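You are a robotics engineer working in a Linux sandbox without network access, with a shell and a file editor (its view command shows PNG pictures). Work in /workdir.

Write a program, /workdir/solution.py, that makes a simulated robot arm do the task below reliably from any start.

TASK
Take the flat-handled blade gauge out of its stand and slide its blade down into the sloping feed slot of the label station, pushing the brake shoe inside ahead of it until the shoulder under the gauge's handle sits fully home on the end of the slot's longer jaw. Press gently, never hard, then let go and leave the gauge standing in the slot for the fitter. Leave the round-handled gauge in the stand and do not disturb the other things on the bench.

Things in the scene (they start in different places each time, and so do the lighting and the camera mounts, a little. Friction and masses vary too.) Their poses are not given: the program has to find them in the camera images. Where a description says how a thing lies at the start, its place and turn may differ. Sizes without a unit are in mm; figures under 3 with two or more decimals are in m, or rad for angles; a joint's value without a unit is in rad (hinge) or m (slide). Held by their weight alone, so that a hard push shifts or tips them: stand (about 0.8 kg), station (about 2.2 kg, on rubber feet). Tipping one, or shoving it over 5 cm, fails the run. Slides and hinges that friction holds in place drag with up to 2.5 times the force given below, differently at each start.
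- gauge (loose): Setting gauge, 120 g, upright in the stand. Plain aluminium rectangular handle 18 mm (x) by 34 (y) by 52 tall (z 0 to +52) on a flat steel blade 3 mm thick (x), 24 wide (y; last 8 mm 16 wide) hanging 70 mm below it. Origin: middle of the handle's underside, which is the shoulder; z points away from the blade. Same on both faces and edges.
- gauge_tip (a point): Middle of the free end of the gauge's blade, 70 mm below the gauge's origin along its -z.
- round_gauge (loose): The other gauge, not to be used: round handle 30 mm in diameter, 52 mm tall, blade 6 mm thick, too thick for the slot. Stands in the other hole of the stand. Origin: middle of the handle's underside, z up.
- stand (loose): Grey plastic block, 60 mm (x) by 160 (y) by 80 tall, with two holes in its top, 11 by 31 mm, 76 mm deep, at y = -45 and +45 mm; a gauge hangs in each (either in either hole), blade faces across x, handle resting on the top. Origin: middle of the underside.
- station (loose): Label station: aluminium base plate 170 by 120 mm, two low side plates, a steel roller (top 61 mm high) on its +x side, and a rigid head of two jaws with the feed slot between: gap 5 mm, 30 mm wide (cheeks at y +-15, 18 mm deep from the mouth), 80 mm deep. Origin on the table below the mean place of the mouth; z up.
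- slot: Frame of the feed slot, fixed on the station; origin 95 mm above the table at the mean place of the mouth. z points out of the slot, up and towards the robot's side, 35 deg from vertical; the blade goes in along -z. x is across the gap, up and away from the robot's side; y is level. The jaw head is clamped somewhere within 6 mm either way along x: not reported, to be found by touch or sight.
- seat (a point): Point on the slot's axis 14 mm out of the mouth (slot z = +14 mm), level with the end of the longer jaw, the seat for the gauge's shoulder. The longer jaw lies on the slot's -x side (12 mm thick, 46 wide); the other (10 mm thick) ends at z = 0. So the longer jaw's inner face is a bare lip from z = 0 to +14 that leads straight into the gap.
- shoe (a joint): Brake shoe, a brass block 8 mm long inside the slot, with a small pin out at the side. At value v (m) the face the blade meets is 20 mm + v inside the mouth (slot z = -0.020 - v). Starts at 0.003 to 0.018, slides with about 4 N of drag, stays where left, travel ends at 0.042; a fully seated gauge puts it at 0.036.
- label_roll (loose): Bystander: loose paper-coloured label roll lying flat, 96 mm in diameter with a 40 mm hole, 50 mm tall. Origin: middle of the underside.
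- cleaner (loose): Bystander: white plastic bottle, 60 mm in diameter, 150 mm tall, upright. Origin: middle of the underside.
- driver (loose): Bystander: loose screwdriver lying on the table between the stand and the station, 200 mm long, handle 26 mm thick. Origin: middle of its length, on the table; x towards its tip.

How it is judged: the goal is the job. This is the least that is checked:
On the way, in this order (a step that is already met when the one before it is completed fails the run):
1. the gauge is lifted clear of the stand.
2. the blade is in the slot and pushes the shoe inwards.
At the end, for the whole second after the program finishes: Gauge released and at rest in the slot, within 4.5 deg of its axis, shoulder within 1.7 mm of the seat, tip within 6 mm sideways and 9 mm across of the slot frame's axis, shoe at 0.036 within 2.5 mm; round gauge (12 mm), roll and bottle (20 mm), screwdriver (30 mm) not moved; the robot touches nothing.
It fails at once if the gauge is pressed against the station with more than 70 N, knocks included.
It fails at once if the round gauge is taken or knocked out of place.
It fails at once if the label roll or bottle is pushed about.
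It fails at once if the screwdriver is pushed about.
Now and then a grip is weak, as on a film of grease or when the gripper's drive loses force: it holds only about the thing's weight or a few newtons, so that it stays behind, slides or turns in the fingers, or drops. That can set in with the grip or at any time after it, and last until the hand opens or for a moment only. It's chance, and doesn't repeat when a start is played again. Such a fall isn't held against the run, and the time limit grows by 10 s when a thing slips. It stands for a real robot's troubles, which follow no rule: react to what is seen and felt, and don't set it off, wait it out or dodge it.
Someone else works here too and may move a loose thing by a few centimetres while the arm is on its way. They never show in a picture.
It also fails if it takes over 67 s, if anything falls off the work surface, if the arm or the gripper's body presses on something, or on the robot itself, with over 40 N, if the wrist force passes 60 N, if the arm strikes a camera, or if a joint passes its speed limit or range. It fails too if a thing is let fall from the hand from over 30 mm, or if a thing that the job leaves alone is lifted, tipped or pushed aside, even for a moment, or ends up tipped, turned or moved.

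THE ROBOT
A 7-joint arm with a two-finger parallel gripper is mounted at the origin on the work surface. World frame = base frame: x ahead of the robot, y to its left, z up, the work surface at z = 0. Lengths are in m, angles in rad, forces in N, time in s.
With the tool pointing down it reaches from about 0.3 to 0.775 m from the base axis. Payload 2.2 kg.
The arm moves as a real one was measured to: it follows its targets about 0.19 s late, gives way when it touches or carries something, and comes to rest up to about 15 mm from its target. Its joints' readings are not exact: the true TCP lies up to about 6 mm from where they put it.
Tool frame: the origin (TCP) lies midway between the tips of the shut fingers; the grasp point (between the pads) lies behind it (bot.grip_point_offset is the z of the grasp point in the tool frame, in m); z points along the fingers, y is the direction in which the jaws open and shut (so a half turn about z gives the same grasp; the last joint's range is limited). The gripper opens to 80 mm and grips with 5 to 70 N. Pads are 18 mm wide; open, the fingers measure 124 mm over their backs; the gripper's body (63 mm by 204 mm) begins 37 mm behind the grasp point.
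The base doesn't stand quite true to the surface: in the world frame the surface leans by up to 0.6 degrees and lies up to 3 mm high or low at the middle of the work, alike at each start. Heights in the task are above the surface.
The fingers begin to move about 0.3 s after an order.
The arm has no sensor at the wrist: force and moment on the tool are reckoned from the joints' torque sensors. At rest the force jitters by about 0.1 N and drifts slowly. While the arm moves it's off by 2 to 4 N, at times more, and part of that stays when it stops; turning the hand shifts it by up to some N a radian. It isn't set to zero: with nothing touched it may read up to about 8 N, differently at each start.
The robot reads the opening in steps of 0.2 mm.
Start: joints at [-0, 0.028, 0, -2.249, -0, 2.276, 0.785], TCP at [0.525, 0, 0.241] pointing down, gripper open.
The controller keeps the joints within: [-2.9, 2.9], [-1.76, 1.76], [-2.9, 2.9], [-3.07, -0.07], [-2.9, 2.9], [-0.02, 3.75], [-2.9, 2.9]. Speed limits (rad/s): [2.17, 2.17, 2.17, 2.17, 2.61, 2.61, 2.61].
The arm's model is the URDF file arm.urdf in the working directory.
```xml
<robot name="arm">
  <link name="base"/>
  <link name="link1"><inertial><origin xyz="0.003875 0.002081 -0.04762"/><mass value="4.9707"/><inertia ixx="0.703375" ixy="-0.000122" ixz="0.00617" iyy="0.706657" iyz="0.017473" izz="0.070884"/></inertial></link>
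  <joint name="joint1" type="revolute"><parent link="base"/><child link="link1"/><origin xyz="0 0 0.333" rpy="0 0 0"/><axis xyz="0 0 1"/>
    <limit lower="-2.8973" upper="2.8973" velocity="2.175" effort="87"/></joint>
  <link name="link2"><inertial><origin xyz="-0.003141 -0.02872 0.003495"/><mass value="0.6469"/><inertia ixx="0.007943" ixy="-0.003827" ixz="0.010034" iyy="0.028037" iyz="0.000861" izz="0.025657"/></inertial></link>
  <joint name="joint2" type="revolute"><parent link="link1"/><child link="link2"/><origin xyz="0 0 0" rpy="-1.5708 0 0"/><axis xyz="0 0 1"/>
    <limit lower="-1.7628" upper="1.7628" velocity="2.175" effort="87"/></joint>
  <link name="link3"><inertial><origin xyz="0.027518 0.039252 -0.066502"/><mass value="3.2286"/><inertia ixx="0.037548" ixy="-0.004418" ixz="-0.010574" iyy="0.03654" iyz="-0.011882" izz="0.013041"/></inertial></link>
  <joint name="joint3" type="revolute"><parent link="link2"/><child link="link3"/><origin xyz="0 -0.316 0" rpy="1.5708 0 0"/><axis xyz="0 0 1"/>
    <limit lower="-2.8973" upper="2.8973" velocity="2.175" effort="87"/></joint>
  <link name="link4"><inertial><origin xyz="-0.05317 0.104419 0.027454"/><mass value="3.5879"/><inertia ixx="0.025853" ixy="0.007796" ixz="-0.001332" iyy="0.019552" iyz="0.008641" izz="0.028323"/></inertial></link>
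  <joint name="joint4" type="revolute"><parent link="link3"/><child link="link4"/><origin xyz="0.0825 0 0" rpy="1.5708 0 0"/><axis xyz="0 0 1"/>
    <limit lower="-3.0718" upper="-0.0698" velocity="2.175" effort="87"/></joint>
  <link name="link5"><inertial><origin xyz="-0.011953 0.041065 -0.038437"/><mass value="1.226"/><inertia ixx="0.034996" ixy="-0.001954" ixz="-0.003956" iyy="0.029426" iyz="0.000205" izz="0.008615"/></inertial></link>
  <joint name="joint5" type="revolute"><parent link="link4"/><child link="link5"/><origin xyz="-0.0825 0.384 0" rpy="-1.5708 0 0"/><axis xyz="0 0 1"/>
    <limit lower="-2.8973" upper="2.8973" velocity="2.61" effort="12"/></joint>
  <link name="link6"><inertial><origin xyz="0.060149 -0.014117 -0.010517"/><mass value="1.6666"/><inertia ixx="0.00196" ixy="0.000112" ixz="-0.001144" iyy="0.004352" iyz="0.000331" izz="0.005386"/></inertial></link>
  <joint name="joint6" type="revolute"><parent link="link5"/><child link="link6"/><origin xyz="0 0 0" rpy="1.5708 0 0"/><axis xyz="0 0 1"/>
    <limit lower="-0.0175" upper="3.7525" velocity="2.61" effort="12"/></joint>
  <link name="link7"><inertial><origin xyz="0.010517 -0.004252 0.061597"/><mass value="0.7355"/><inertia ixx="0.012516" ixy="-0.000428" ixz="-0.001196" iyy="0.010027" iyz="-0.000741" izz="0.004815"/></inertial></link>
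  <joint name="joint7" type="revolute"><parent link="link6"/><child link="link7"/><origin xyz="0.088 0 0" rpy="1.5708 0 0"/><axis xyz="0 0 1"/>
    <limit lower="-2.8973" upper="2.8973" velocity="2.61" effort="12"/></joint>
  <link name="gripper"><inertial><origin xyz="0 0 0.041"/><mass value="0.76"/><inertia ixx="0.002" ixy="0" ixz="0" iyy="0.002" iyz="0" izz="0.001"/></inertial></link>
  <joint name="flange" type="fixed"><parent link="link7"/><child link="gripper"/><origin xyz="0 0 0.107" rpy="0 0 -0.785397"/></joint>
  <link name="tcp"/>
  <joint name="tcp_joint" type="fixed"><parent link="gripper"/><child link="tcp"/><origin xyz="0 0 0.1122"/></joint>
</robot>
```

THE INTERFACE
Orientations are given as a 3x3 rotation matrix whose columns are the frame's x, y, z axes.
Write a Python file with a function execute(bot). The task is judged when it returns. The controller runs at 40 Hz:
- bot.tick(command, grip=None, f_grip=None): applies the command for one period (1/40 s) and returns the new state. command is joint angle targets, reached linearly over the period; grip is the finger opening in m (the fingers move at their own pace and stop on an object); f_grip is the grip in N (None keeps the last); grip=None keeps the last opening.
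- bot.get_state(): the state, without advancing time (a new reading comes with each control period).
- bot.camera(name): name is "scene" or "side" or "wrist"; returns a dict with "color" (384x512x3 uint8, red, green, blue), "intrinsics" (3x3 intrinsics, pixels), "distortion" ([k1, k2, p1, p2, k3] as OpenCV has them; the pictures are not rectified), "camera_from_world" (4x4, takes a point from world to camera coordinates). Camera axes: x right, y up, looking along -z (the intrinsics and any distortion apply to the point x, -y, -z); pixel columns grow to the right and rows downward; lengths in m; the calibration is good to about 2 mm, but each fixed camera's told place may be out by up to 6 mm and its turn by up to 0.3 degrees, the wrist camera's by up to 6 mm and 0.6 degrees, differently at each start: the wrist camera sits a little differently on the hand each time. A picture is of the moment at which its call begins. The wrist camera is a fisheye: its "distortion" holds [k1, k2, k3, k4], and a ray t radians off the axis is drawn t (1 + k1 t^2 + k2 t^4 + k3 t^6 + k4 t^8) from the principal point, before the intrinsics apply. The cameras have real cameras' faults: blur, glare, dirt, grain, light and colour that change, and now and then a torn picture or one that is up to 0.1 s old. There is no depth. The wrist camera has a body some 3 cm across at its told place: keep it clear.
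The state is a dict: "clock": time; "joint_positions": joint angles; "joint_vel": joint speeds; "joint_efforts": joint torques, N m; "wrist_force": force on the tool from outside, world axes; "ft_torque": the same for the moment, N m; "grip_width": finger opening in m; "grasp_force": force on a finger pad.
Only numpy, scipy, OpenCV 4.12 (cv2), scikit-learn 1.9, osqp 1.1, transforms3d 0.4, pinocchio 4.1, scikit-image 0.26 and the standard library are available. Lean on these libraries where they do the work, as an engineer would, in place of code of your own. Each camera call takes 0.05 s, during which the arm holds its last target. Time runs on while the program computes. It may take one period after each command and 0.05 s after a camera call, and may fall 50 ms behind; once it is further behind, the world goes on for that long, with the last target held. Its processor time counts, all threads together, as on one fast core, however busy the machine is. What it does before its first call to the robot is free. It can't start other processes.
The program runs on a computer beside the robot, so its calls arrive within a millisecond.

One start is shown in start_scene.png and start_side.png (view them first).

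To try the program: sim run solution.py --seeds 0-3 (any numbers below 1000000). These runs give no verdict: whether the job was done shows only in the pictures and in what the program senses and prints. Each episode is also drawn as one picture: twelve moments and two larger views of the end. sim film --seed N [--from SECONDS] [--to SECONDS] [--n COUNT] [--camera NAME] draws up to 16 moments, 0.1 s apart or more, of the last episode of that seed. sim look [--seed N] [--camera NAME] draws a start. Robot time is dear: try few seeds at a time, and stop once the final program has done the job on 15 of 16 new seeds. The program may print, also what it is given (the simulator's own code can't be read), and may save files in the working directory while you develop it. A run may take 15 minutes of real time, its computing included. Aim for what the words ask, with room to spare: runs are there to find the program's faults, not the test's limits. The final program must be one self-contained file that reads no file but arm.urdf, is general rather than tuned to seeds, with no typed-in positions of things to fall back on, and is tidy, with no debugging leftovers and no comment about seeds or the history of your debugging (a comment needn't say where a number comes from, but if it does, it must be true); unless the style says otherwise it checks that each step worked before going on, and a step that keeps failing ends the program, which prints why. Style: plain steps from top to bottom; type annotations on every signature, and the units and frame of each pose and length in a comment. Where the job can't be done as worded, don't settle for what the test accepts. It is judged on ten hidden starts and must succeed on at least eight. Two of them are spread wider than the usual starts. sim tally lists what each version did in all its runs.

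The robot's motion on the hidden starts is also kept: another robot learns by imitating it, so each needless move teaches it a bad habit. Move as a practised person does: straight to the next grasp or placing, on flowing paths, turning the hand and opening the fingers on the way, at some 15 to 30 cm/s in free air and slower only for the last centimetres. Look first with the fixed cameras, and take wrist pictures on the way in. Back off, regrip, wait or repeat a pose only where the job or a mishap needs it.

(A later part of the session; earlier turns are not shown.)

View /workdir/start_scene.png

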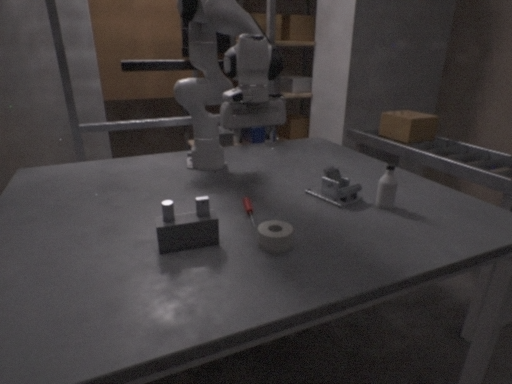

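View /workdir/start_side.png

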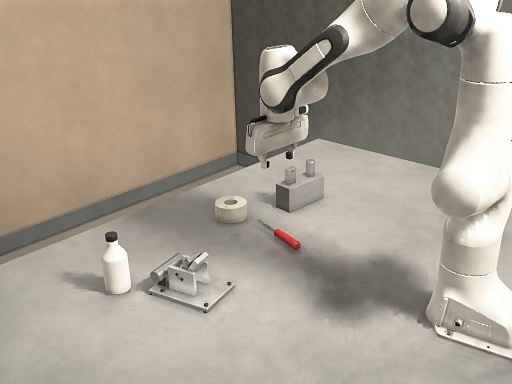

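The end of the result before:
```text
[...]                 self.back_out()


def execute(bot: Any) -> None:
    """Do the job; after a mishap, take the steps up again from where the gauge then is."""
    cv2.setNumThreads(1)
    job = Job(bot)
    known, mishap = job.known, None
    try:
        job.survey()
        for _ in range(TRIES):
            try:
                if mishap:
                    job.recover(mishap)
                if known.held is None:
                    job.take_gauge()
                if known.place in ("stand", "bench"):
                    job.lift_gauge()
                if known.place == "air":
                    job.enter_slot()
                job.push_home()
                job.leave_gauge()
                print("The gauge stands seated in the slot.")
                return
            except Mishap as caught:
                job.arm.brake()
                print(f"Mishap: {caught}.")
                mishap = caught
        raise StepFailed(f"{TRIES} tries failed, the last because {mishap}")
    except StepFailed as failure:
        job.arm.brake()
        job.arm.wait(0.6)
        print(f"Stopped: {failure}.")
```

```bash
cd /workdir && wc solution.py && sed -n 1,420p solution.py
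```

```bash
cd /workdir && sed -n 420,820p solution.py
```

```bash
cd /workdir && sed -n 820,1300p solution.py
```

```text
 1220  8134 65839 solution.py
"""Take the flat-handled blade gauge from its stand and seat it in the label station's feed slot.

Lengths are in m, angles in rad, forces in N and times in s, unless a comment says mm or px.
A pose is a 4x4 matrix that takes points from a thing's own frame (as the task defines it) to the
world frame, or to the frame that its comment names.
"""
from __future__ import annotations

from collections import deque
from contextlib import suppress
from copy import copy
from dataclasses import dataclass
from functools import lru_cache
from itertools import product
from typing import Any, Callable, Sequence

import cv2
import numpy as np
import pinocchio as pin
from scipy.ndimage import gaussian_filter1d, maximum_filter
from scipy.spatial import ConvexHull

Array = np.ndarray
MM = 0.001
DEG = np.pi / 180
inv = np.linalg.inv


def pose(x: float = 0, y: float = 0, z: float = 0, yaw: float = 0, pitch: float = 0, roll: float = 0) -> Array:
    """The pose at (x, y, z) in m, turned about z, then the new y, then the new x, in rad."""
    matrix = np.eye(4)
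    matrix[:3, :3] = pin.rpy.rpyToMatrix(float(roll), float(pitch), float(yaw))
    matrix[:3, 3] = x, y, z
    return matrix


def apply(frame: Array, points: Array) -> Array:
    """Points (m) of a frame, in the frame that its pose is given in."""
    return points @ frame[:3, :3].T + frame[:3, 3]


def yaw_of(frame: Array) -> float:
    """The heading (rad) of a frame whose y axis is about level."""
    return float(np.arctan2(-frame[0, 1], frame[1, 1]))


def distance(a: Array, b: Array) -> float:
    """The distance (m) between two poses' origins."""
    return float(np.linalg.norm(a[:3, 3] - b[:3, 3]))


def angle(a: Array, b: Array) -> float:
    """The turn (rad) between two poses."""
    return float(np.linalg.norm(pin.log3(a[:3, :3].T @ b[:3, :3])))


# ---------------------------------------------------------------- shapes of the things

SLOT = pose(z=0.095, pitch=-35 * DEG)  # slot frame in the station frame, jaw head at its mean place
HEAD_SHIFTS = np.linspace(-7, 7, 57) * MM  # along the slot's x: where the jaw head may be clamped
SEAT_Z = 0.014                         # m, slot frame: end of the longer jaw
BLADE = 0.070                          # m, from the gauge's shoulder to its tip
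HANDLE_WIDTH = 0.034                   # m, along the gauge's y
STAND_TOP, HOLE_Y = 0.080, 0.045       # m, stand frame


def box(x: tuple[float, float], y: tuple[float, float], z: tuple[float, float]) -> Array:
    """Corners (m) of a box, from its limits in mm."""
    return np.array(list(product(x, y, z))) * MM


def cylinder(axis: int, centre: tuple[float, float, float], radius: float, length: float) -> Array:
    """Corners (m) of a prism that stands for a cylinder along axis 0, 1 or 2, from sizes in mm."""
    turn = np.arange(12) * np.pi / 6
    corners = [(end * length / 2, radius * np.cos(a), radius * np.sin(a)) for end in (-1, 1) for a in turn]
    return (np.roll(corners, axis, axis=1) + centre) * MM


def solid_edges(corners: Array) -> list[Array]:
    """A convex solid's edges, each as four rows: its two ends (m) and the normals of its two faces."""
    hull, edges = ConvexHull(corners), []
    for face, corner in product(range(len(hull.simplices)), range(3)):
        other = hull.neighbors[face, corner]
        normals = hull.equations[[face, other], :3]
        if face < other and normals[0] @ normals[1] < 0.999:
            edges.append(np.vstack([corners[np.delete(hull.simplices[face], corner)], normals]))
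    return edges


class Shape:
    """Convex solids with sample points along their edges; all in m, in the thing's own frame."""

    def __init__(self, solids: Sequence[Array], spacing: float, head: Sequence[Array] = (),
                 lines: Sequence[Array] = ()) -> None:
        """The solids in head may lie shifted along the slot's x; lines, if given, replace the solids' edges."""
        edges = [(np.vstack([ends, (0, 0, 1), (0, 0, -1)]), False) for ends in lines]
        edges = edges or [(edge, on_head) for on_head, group in ((False, solids), (True, head))
                          for solid in group for edge in solid_edges(solid)]
        samples = []
        for (start, end, normal_a, normal_b), on_head in edges:
            length = np.linalg.norm(end - start)
            count = max(1, round(length / spacing))
            samples += [np.r_[start + share * (end - start), (end - start) / length, normal_a, normal_b, on_head,
                              min(1.0, length / spacing)] for share in (np.arange(count) + 0.5) / count]
        table = np.array(samples)
        self.points, self.tangents, self.normals_a, self.normals_b = np.split(table[:, :12], 4, axis=1)
        self.on_head, self.weights = table[:, 12], table[:, 13]
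        self.rounded = np.sum(self.normals_a * self.normals_b, axis=1) > 0.8
        planes = [np.unique(ConvexHull(solid).equations.round(7), axis=0) for solid in [*solids, *head]]
        self.planes = np.vstack(planes)
        self.first_planes = np.cumsum([0] + [len(p) for p in planes[:-1]])

    def touches(self, points: Array, margin: float) -> bool:
        """Whether any of the points (m, own frame) is within margin (m) of a solid."""
        heights = self.planes[:, :3] @ points.T + self.planes[:, 3:]
        return bool(np.any(np.maximum.reduceat(heights, self.first_planes) < margin))

    def hides(self, points: Array, eye: Array) -> Array:
        """Which points lie behind or inside a solid, seen from the eye (both m, own frame)."""
        here = self.planes[:, :3] @ points.T + self.planes[:, 3:] + 0.1 * MM
        slope = (self.planes[:, :3] @ eye + self.planes[:, 3])[:, None] - here + 1e-12
        crossing = -here / slope
        enter = np.maximum.reduceat(np.where(slope < 0, crossing, 0), self.first_planes).clip(min=0)
        leave = np.minimum.reduceat(np.where(slope > 0, crossing, 1), self.first_planes).clip(max=1)
        return np.any(enter < leave, axis=0)

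    def visible(self, eye: Array) -> Array:
        """Indices of the samples that show as edges from the eye (m, own frame)."""
        rays = eye - self.points
        front_a, front_b = np.sum(rays * self.normals_a, axis=1) > 0, np.sum(rays * self.normals_b, axis=1) > 0
        facing = np.flatnonzero(np.where(self.rounded, front_a != front_b, front_a | front_b))
        return facing[~self.hides(self.points[facing], eye)]


def station_shape(spacing: float, bolts: bool) -> Shape:
    """Plate, side plates, roller and jaw head; the bolt heads show only from near."""
    body = [box((-65.5, 104.5), (-60, 60), (2, 9.7)), cylinder(1, (88.3, 0, 45), 16, 99),
            box((-12.4, 62), (24, 32.5), (9.7, 72.5)), box((-12.4, 62), (-32.5, -24), (9.7, 72.5))]
    head = [box((-14.5, -2.5), (-23, 23), (-80, 14)), box((2.5, 12.5), (-23, 23), (-80, 0))]
    if bolts:
        body += [cylinder(2, (x, y, 11.5), 4.4, 3.6) for x in (-55.7, 69.7) for y in (-49.7, 49.7)]
        head += [cylinder(0, (13.6, y, -12), 3.4, 2.2) for y in (-16.5, 16.5)]
        head += [box((-2.5, 2.5), y, (-18, 0)) for y in ((-23, -15), (15, 23))]
    return Shape(body, spacing, [apply(SLOT, solid) for solid in head])


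HANDLE = box((-9, 9), (-17, 17), (0, 52))
HANDLE_SPOTS = [cylinder(0, (x, 0, 43), 3, 0.4) for x in (-9, 9)]
BLADE_SOLIDS = [box((-1.5, 1.5), (-12, 12), (-62, 0)), box((-1.5, 1.5), (-8, 8), (-70, -62))]


def stand_shape(spacing: float, side: int, with_flat: bool = True) -> Shape:
    """The stand with the round gauge in it; the flat gauge belongs in its +y hole (side 1) or -y hole (-1)."""
    solids = [box((-30, 30), (-80, 80), (0, 80)), cylinder(2, (0, -45 * side, 106), 15.2, 52)]
    return Shape(solids + [HANDLE + (0, side * HOLE_Y, STAND_TOP)] * with_flat, spacing)


def fingers_shape(opening: float) -> Shape:
    """The edges of the fingertips that the wrist camera sees, in the tool frame, at an opening in m."""
    tip, back = (8, 9.3, -2.6), (-8.1, 7.8, -18)  # mm, with y from the pad's face
    chains = [[(7.2, 0, -1.8), tip, (8.2, 13.9, -3.1), (7.8, 14.2, -16.6)], [tip, (8, 9.4, -16.7), (8.2, 0, -17)],
              [(-8.2, 0, -10), (-8.2, 0, -17.8), back, (8.3, 7.9, -17.5), (9.4, 17.5, -33.3)],
              [back, (-8.8, 11.5, -26.1)]]
    lines = [(np.array(ends) * MM + (0, opening / 2, 0)) * (1, side, 1)
             for side in (-1, 1) for chain in chains for ends in zip(chain, chain[1:])]
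    return Shape([box((-32, 10), (-102, 102), (-110, -46))], 2 * MM, lines=lines)


@lru_cache
def hand_shape(opening_mm: int) -> Shape:
    """A little more than the fingers and the gripper's body, in the tool frame."""
    half = opening_mm / 2
    finger = [box((-9.5, 9.5), (half + 0.3, half + 15), (-19, 1)),
              np.vstack([box((-9.5, 9.5), (half + 7, half + 16), (-18, -17)),
                         box((-12, 12), (half + 7, half + 28), (-48, -36))])]
    return Shape([box((-32, 13), (-102, 102), (-110, -45)), *finger, *(s * (1, -1, 1) for s in finger)], 1.0)


STATION_FAR, STATION_NEAR = station_shape(14 * MM, False), station_shape(6 * MM, True)
STANDS_FAR = {side: stand_shape(11 * MM, side) for side in (-1, 1)}
STANDS_NEAR = {side: stand_shape(6 * MM, side) for side in (-1, 1)}
STANDS_EMPTIED = {side: stand_shape(6 * MM, side, with_flat=False) for side in (-1, 1)}
BOTTLE = Shape([cylinder(2, (0, 0, 50), 30, 100), cylinder(2, (0, 0, 143), 14, 14)], 8 * MM)
ROLL = Shape([cylinder(2, (0, 0, 25), 49, 50), cylinder(2, (0, 0, 25), 20, 50.5)], 12 * MM)
DRIVER = Shape([cylinder(0, (-50, 0, 13), 13, 100), cylinder(0, (50, 0, 13), 4, 100)], 6 * MM)
GAUGE, GAUGE_FAR = (Shape([HANDLE, *HANDLE_SPOTS, *BLADE_SOLIDS], spacing) for spacing in (3 * MM, 7 * MM))
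HAND_BULK = Shape([box((-32, 32), (-102, 102), (-112, -46)), box((54, 86), (-35, -3), (-108, -76)),  # body, camera
                   box((-10, 10), (-44, 44), (-46, -30)), box((-8, 8), (-36, 36), (-30, 0))], 6 * MM)  # fingers

# ---------------------------------------------------------------- finding shapes in pictures


@lru_cache
def rectifier(intrinsics: tuple[float, ...], distortion: tuple[float, ...]) -> tuple[Array, Array, Array, Array]:
    """Pinhole intrinsics (px), the two maps that rectify to them, and the mask of pixels that hold picture."""
    old, fisheye = np.reshape(intrinsics, (3, 3)), len(distortion) == 4
    size = (680, 500) if fisheye else (512, 384)
    new = np.array([[old[0, 0], 0, size[0] / 2], [0, old[0, 0], size[1] / 2], [0, 0, 1]])
    make_maps = cv2.fisheye.initUndistortRectifyMap if fisheye else cv2.initUndistortRectifyMap
    columns, rows = make_maps(old, np.array(distortion), np.eye(3), new, size, cv2.CV_32FC1)
    valid = (columns > 4) & (columns < 507) & (rows > 4) & (rows < 379)
    valid[[0, -1]] = valid[:, [0, -1]] = False
    return new, columns, rows, valid


class View:
    """The gradients of one rectified picture, in units of its noise, with the camera that took it."""

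    def __init__(self, picture: dict[str, Any], camera_from_world: Array) -> None:
        intrinsics, columns, rows, self.valid = rectifier(tuple(np.ravel(picture["intrinsics"])),
                                                          tuple(np.ravel(picture["distortion"])))
        grey = cv2.cvtColor(picture["color"].astype(np.float32), cv2.COLOR_RGB2GRAY)
        grey = cv2.remap(cv2.GaussianBlur(np.sqrt(grey + 10), (0, 0), 0.7), columns, rows, cv2.INTER_LINEAR,
                         borderMode=cv2.BORDER_REPLICATE)
        gradient = cv2.merge([cv2.Sobel(grey, cv2.CV_32F, 1, 0), cv2.Sobel(grey, cv2.CV_32F, 0, 1)])
        noise = np.median(np.abs(gradient[100:-60:4, 100:-100:4]))
        self.gradient = gradient / np.float32(max(noise, 0.06))
        self.projection = intrinsics @ np.diag([1, -1, -1]) @ camera_from_world[:3]  # world (m) to px
        self.eye = inv(camera_from_world)[:3, 3]                                     # m, world
        self.blockers: list[tuple[Shape, Array]] = []                                # shapes and their poses
        self.maps: dict[int, Array] = {}

    def pixels(self, points: Array) -> Array:
        """Where points (m, world) are drawn, in px."""
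        drawn = points @ self.projection[:, :3].T + self.projection[:, 3]
        return drawn[..., :2] / drawn[..., 2:].clip(min=0.01)

    def behind(self, blockers: list[tuple[Shape, Array]]) -> View:
        """This view with more shapes, at their poses, marked as hiding what is in or behind them."""
        view = copy(self)
        view.blockers = self.blockers + blockers
        return view

    def shows(self, shape: Shape, frame: Array) -> bool:
        """Whether enough of a shape is in the picture to fit it."""
        return len(self.edges(shape, frame)[0]) > 0.35 * len(shape.visible(apply(inv(frame), self.eye)))

    def edges(self, shape: Shape, frame: Array, head_shift: float = 0.0) -> tuple[Array, Array, Array]:
        """A shape's samples in sight: their indices, places (m, world) and unit normals in the picture."""
        index = shape.visible(apply(inv(frame), self.eye))
        points = apply(frame, shape.points[index] + np.outer(shape.on_head[index] * head_shift, SLOT[:3, 0]))
        pixels = self.pixels(points)
        along = self.pixels(points + MM * shape.tangents[index] @ frame[:3, :3].T) - pixels
        normals = along[:, ::-1] * (1, -1) / (np.linalg.norm(along, axis=1, keepdims=True) + 1e-9)
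        columns, rows = pixels.clip(0, np.array(self.valid.shape[::-1]) - 1).astype(int).T
        keep = self.valid[rows, columns]
        for blocker, blocker_frame in self.blockers:
            keep &= ~blocker.hides(apply(inv(blocker_frame), points), apply(inv(blocker_frame), self.eye))
        return index[keep], points[keep], normals[keep]

    def edge_strengths(self, pixels: Array, normals: Array, offsets: Array) -> Array:
        """For each sample and offset (px) along its normal: 0 where there is no edge, up to 1 at a clear one."""
        along = normals[:, ::-1] * (1, -1)
        spots = (pixels[:, None, None] + offsets[:, None, None] * normals[:, None, None]
                 + np.array([-2.0, 0.0, 2.0])[:, None] * along[:, None, None]).astype(np.float32)
        gradient = cv2.remap(self.gradient, spots.reshape(len(pixels), -1, 2), None, cv2.INTER_LINEAR)
        gradient = gradient.reshape(spots.shape).sum(axis=2) / 3
        across = np.abs(np.einsum("nok,nk->no", gradient, normals))
        askew = np.abs(np.einsum("nok,nk->no", gradient, along))
        peak = across >= maximum_filter(across, size=(1, 7))
        peak[:, [0, -1]] = False
        return peak * across ** 2 / (across ** 2 + 25 + 6 * askew ** 2)

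    def direction_maps(self, cell: int) -> Array:
        """For 8 directions of an edge's normal, how well the picture agrees, in cells of some px a side."""
        if cell not in self.maps:
            x, y = cv2.split(self.gradient)
            scale = self.valid / (x * x + y * y + 40)
            cos, sin = (cv2.GaussianBlur(cv2.resize(part * scale, None, fx=1 / cell, fy=1 / cell,
                                                    interpolation=cv2.INTER_AREA), (0, 0), 1.4)
                        for part in (x * x - y * y, 2 * x * y))
            turns = np.arange(8) * np.pi / 4
            self.maps[cell] = np.array([cv2.addWeighted(cos, np.cos(a), sin, np.sin(a), 0) for a in turns])
        return self.maps[cell]


SEEN, CLEARLY_SEEN = 0.25, 0.4  # least scores of a fit that follows a known thing, and that finds a lost one


@dataclass
class Fit:
    """Where a shape is, and how well the picture bears it out."""
    frame: Array             # pose, world
    score: float = 0.0       # share of the shape's edges in sight that were found
    head_shift: float = 0.0  # m along the slot's x, station only


def fit(shape: Shape, view: View, guess: Fit, spread: Sequence[float], reaches: Sequence[float] = (9, 4)) -> Fit:
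    """Pull a shape's edges onto the picture's, looking as far as each of reaches (px) in turn.

    spread says how far the guess may be out: x, y, z (mm), turns about x, y, z (deg), all in the
    shape's frame, and the jaw head's shift (mm).
    """
    scale = np.array(spread) * (MM, MM, MM, DEG, DEG, DEG, MM)
    total, result = np.zeros(7), Fit(guess.frame, 0.0, guess.head_shift)
    for reach in reaches:
        index, points, normals = view.edges(shape, result.frame, result.head_shift)
        if len(index) < 15:
            return Fit(guess.frame, 0.0, guess.head_shift)
        pixels, axes, weights = view.pixels(points), result.frame[:3, :3], shape.weights[index]
        offsets = np.arange(-reach, reach + 0.1, 0.5)
        strengths = view.edge_strengths(pixels, normals, offsets)
        shifts = np.stack([np.sum((view.pixels(points + 1e-4 * a) - pixels) * normals, 1) / 1e-4 for a in axes.T], 1)
        jacobian = scale * np.c_[shifts, np.cross(apply(inv(result.frame), points), shifts),
                                 shifts @ SLOT[:3, 0] * shape.on_head[index]]
        step = np.zeros(7)
        for width in np.geomspace(reach / 2, 0.8, 8):
            matches = strengths * np.exp(-0.5 * ((offsets - (jacobian @ step)[:, None]) / width) ** 2)
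            found = matches.sum(axis=1)
            trust = weights * found / (found + 0.25) / (3 + width ** 2)
            wanted = matches @ offsets / (found + 1e-9)
            step = np.linalg.solve(jacobian.T @ (jacobian * trust[:, None]) + np.eye(7),
                                   jacobian.T @ (trust * wanted) - total)
        total += step
        change = step * scale
        result = Fit(result.frame @ pose(*change[:3], *change[5:2:-1]),
                     float(weights @ matches.max(axis=1) / (weights.sum() + 3)), result.head_shift + change[6])
    return result


def grid(reach: tuple[float, float, float], step: float) -> Array:
    """A grid of moves (m) from -reach to reach along x, y and z."""
    return np.stack(np.meshgrid(*(np.arange(-r, r + step / 2, step) for r in reach), indexing="ij"), axis=-1)


def search(shape: Shape, views: Sequence[View], frames: Sequence[Array], moves: Array, cell: int,
           count: int, head_shift: float = 0.0) -> list[Array]:
    """The best few poses among the frames, each shifted by a grid of moves (m, world axes); cell is in px."""
    total = np.zeros((len(frames), *moves.shape[:-1]))
    for view in views:
        maps = view.direction_maps(cell)
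        _, height, width = maps.shape
        to_cells = np.array([[1, 0, 0.5], [0, 1, 0.5], [0, 0, cell]]) @ view.projection
        drawn_moves = (to_cells[:, :3] @ moves.reshape(-1, 3).T).astype(np.float32)
        for layer, frame in zip(total, frames):
            index, points, normals = view.edges(shape, frame, head_shift)
            direction = np.round(np.arctan2(normals[:, 1], normals[:, 0]) * 8 / np.pi).astype(np.int32) % 8
            drawn = (points @ to_cells[:, :3].T + to_cells[:, 3]).T.astype(np.float32)
            u, v, depth = drawn[:, :, None] + drawn_moves[:, None]
            spots = ((v / depth).clip(0, height - 1).astype(np.int32) + height * direction[:, None]) * width
            spots += (u / depth).clip(0, width - 1).astype(np.int32)
            weights = shape.weights[index].astype(np.float32)
            scores = (weights @ maps.take(spots) / np.sqrt(weights.sum() + 10)).reshape(layer.shape)
            layer += maximum_filter(scores, 3) + scores if len(views) > 1 else scores  # views disagree a little
    peaks = np.argwhere(total == maximum_filter(total, 3))
    best = peaks[np.argsort(-total[tuple(peaks.T)])[:count]]
    return [pose(*moves[i, j, k]) @ frames[n] for n, i, j, k in best]


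ON_TABLE = (12, 12, 0, 0, 0, 6, 0)  # spread of a guess from a search, seen from a fixed camera


def fit_from_afar(shape: Shape, views: Sequence[View], frame: Array) -> Fit:
    """The mean of the fits in the fixed cameras' views, which disagree by some mm."""
    fits = [fit(shape, view, Fit(frame), ON_TABLE, (5, 3)) for view in views]
    shares = np.array([f.score for f in fits]) ** 2 + 1e-6
    turns = [yaw_of(inv(frame) @ f.frame) for f in fits]
    mean = frame @ pose(yaw=np.average(turns, weights=shares))
    mean[:3, 3] = np.average([f.frame[:3, 3] for f in fits], axis=0, weights=shares)
    return Fit(mean, float(np.mean([f.score for f in fits])))


def search_bench(shape: Shape, views: Sequence[View]) -> list[Array]:
    """Likely poses of an upright thing on the part of the bench that the arm reaches ahead of itself."""
    frames = [pose(0.55, yaw=yaw) for yaw in np.arange(-72, 73, 12) * DEG]
    return search(shape, views, frames, grid((0.24, 0.48, 0), 0.01), 1, 6)


def track(near: Shape, far: Shape, view: View, last: Fit, spread: Sequence[float]) -> Fit:
    """A standing thing's fit in a wrist picture, though it may have been moved by some cm since the last."""
    best = fit(near, view, last, spread, (8, 3))
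    frames = [last.frame @ pose(yaw=turn * DEG) for turn in range(-18, 19, 6)]
    frame = search(far, [view], frames, grid((0.065, 0.065, 0), 0.005), 2, 1, last.head_shift)[0]
    if best.score < CLEARLY_SEEN or distance(frame, best.frame) > 5 * MM or angle(frame, best.frame) > 5 * DEG:
        moved = fit(near, view, Fit(frame, 0.0, last.head_shift), spread, (8, 3))
        best = moved if moved.score > best.score + 0.03 else best
    return best


def head_shift_scores(view: View, station: Array) -> Array:
    """For each of HEAD_SHIFTS, the share of the jaw head's edges that the picture shows there."""
    index, points, normals = view.edges(STATION_NEAR, station)
    on_head = STATION_NEAR.on_head[index] > 0
    if on_head.sum() < 30:
        return np.zeros(len(HEAD_SHIFTS))
    points, normals, offsets = points[on_head], normals[on_head], np.arange(-20, 20.1, 0.5)
    pixels = view.pixels(points)
    rates = np.sum((view.pixels(points + MM * (station @ SLOT)[:3, 0]) - pixels) * normals, axis=1) / MM  # px / m
    strengths = gaussian_filter1d(view.edge_strengths(pixels, normals, offsets), 2.5, axis=1)
    columns = np.searchsorted(offsets, np.outer(rates, HEAD_SHIFTS) - 0.25).clip(max=len(offsets) - 1)
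    return np.take_along_axis(strengths, columns, axis=1).mean(axis=0)


def find_fingers(view: View, tool: Array, opening: float) -> Fit:
    """The tool's pose as the wrist camera sees it; its offset from the told one is the mount's error."""
    fingers = fingers_shape(opening)
    frames = search(fingers, [view], [tool], grid((8 * MM,) * 3, MM), 1, 3)
    fits = [fit(fingers, view, Fit(frame), (2, 2, 2, 0.1, 0.1, 0.1, 0), (4, 3)) for frame in frames]
    return max(fits, key=lambda f: f.score)


# ---------------------------------------------------------------- moving the arm

DT = 1 / 40
# The arm's own controller and its joints' friction, identified from logged free motion.
JOINT_STIFFNESS = np.diag([40, 28, 47, 19, 23, 26, 9.0])                # N m / rad
JOINT_DAMPING = np.diag([5.7, 6.1, 6.1, 5.0, 2.5, 2.4, 1.2])            # N m s / rad
FLANGE_STIFFNESS = np.diag([410] * 3 + [10.3] * 3)                      # N / m and N m / rad
FLANGE_DAMPING = np.diag([39] * 3 + [1.4] * 3)                          # N s / m and N m s / rad
JOINT_FRICTION = np.array([0.84, 0.94, 0.79, 0.64, 0.53, 0.75, 0.24])   # N m
DEAD_PERIODS = 3                                                        # from a command to its effect

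LOWER = np.array([-2.9, -1.76, -2.9, -3.07, -2.9, -0.02, -2.9]) + 0.06  # rad
UPPER = np.array([2.9, 1.76, 2.9, -0.07, 2.9, 3.75, 2.9]) - 0.06        # rad
JOINT_SHARES = np.array([0.5, 1, 0.15, 1, 1, 1, 1])                     # low for those that swing the elbow out
MAX_INTEGRAL = np.array([6, 9, 6, 7, 2, 3, 1.0])                        # N m
EASY_JOINT_SPEED, MAX_JOINT_SPEED = 0.85, 1.2                           # rad / s: the path slows down; never passed
TURN_SPEED = 0.7                                                        # rad / s, of the hand
SMOOTHING = np.hanning(22)[1:-1] / np.hanning(22).sum()                 # weights of the path's last periods
DOWN = np.diag([1.0, -1.0, -1.0, 1.0])                                  # the tool pointing down, camera ahead
```

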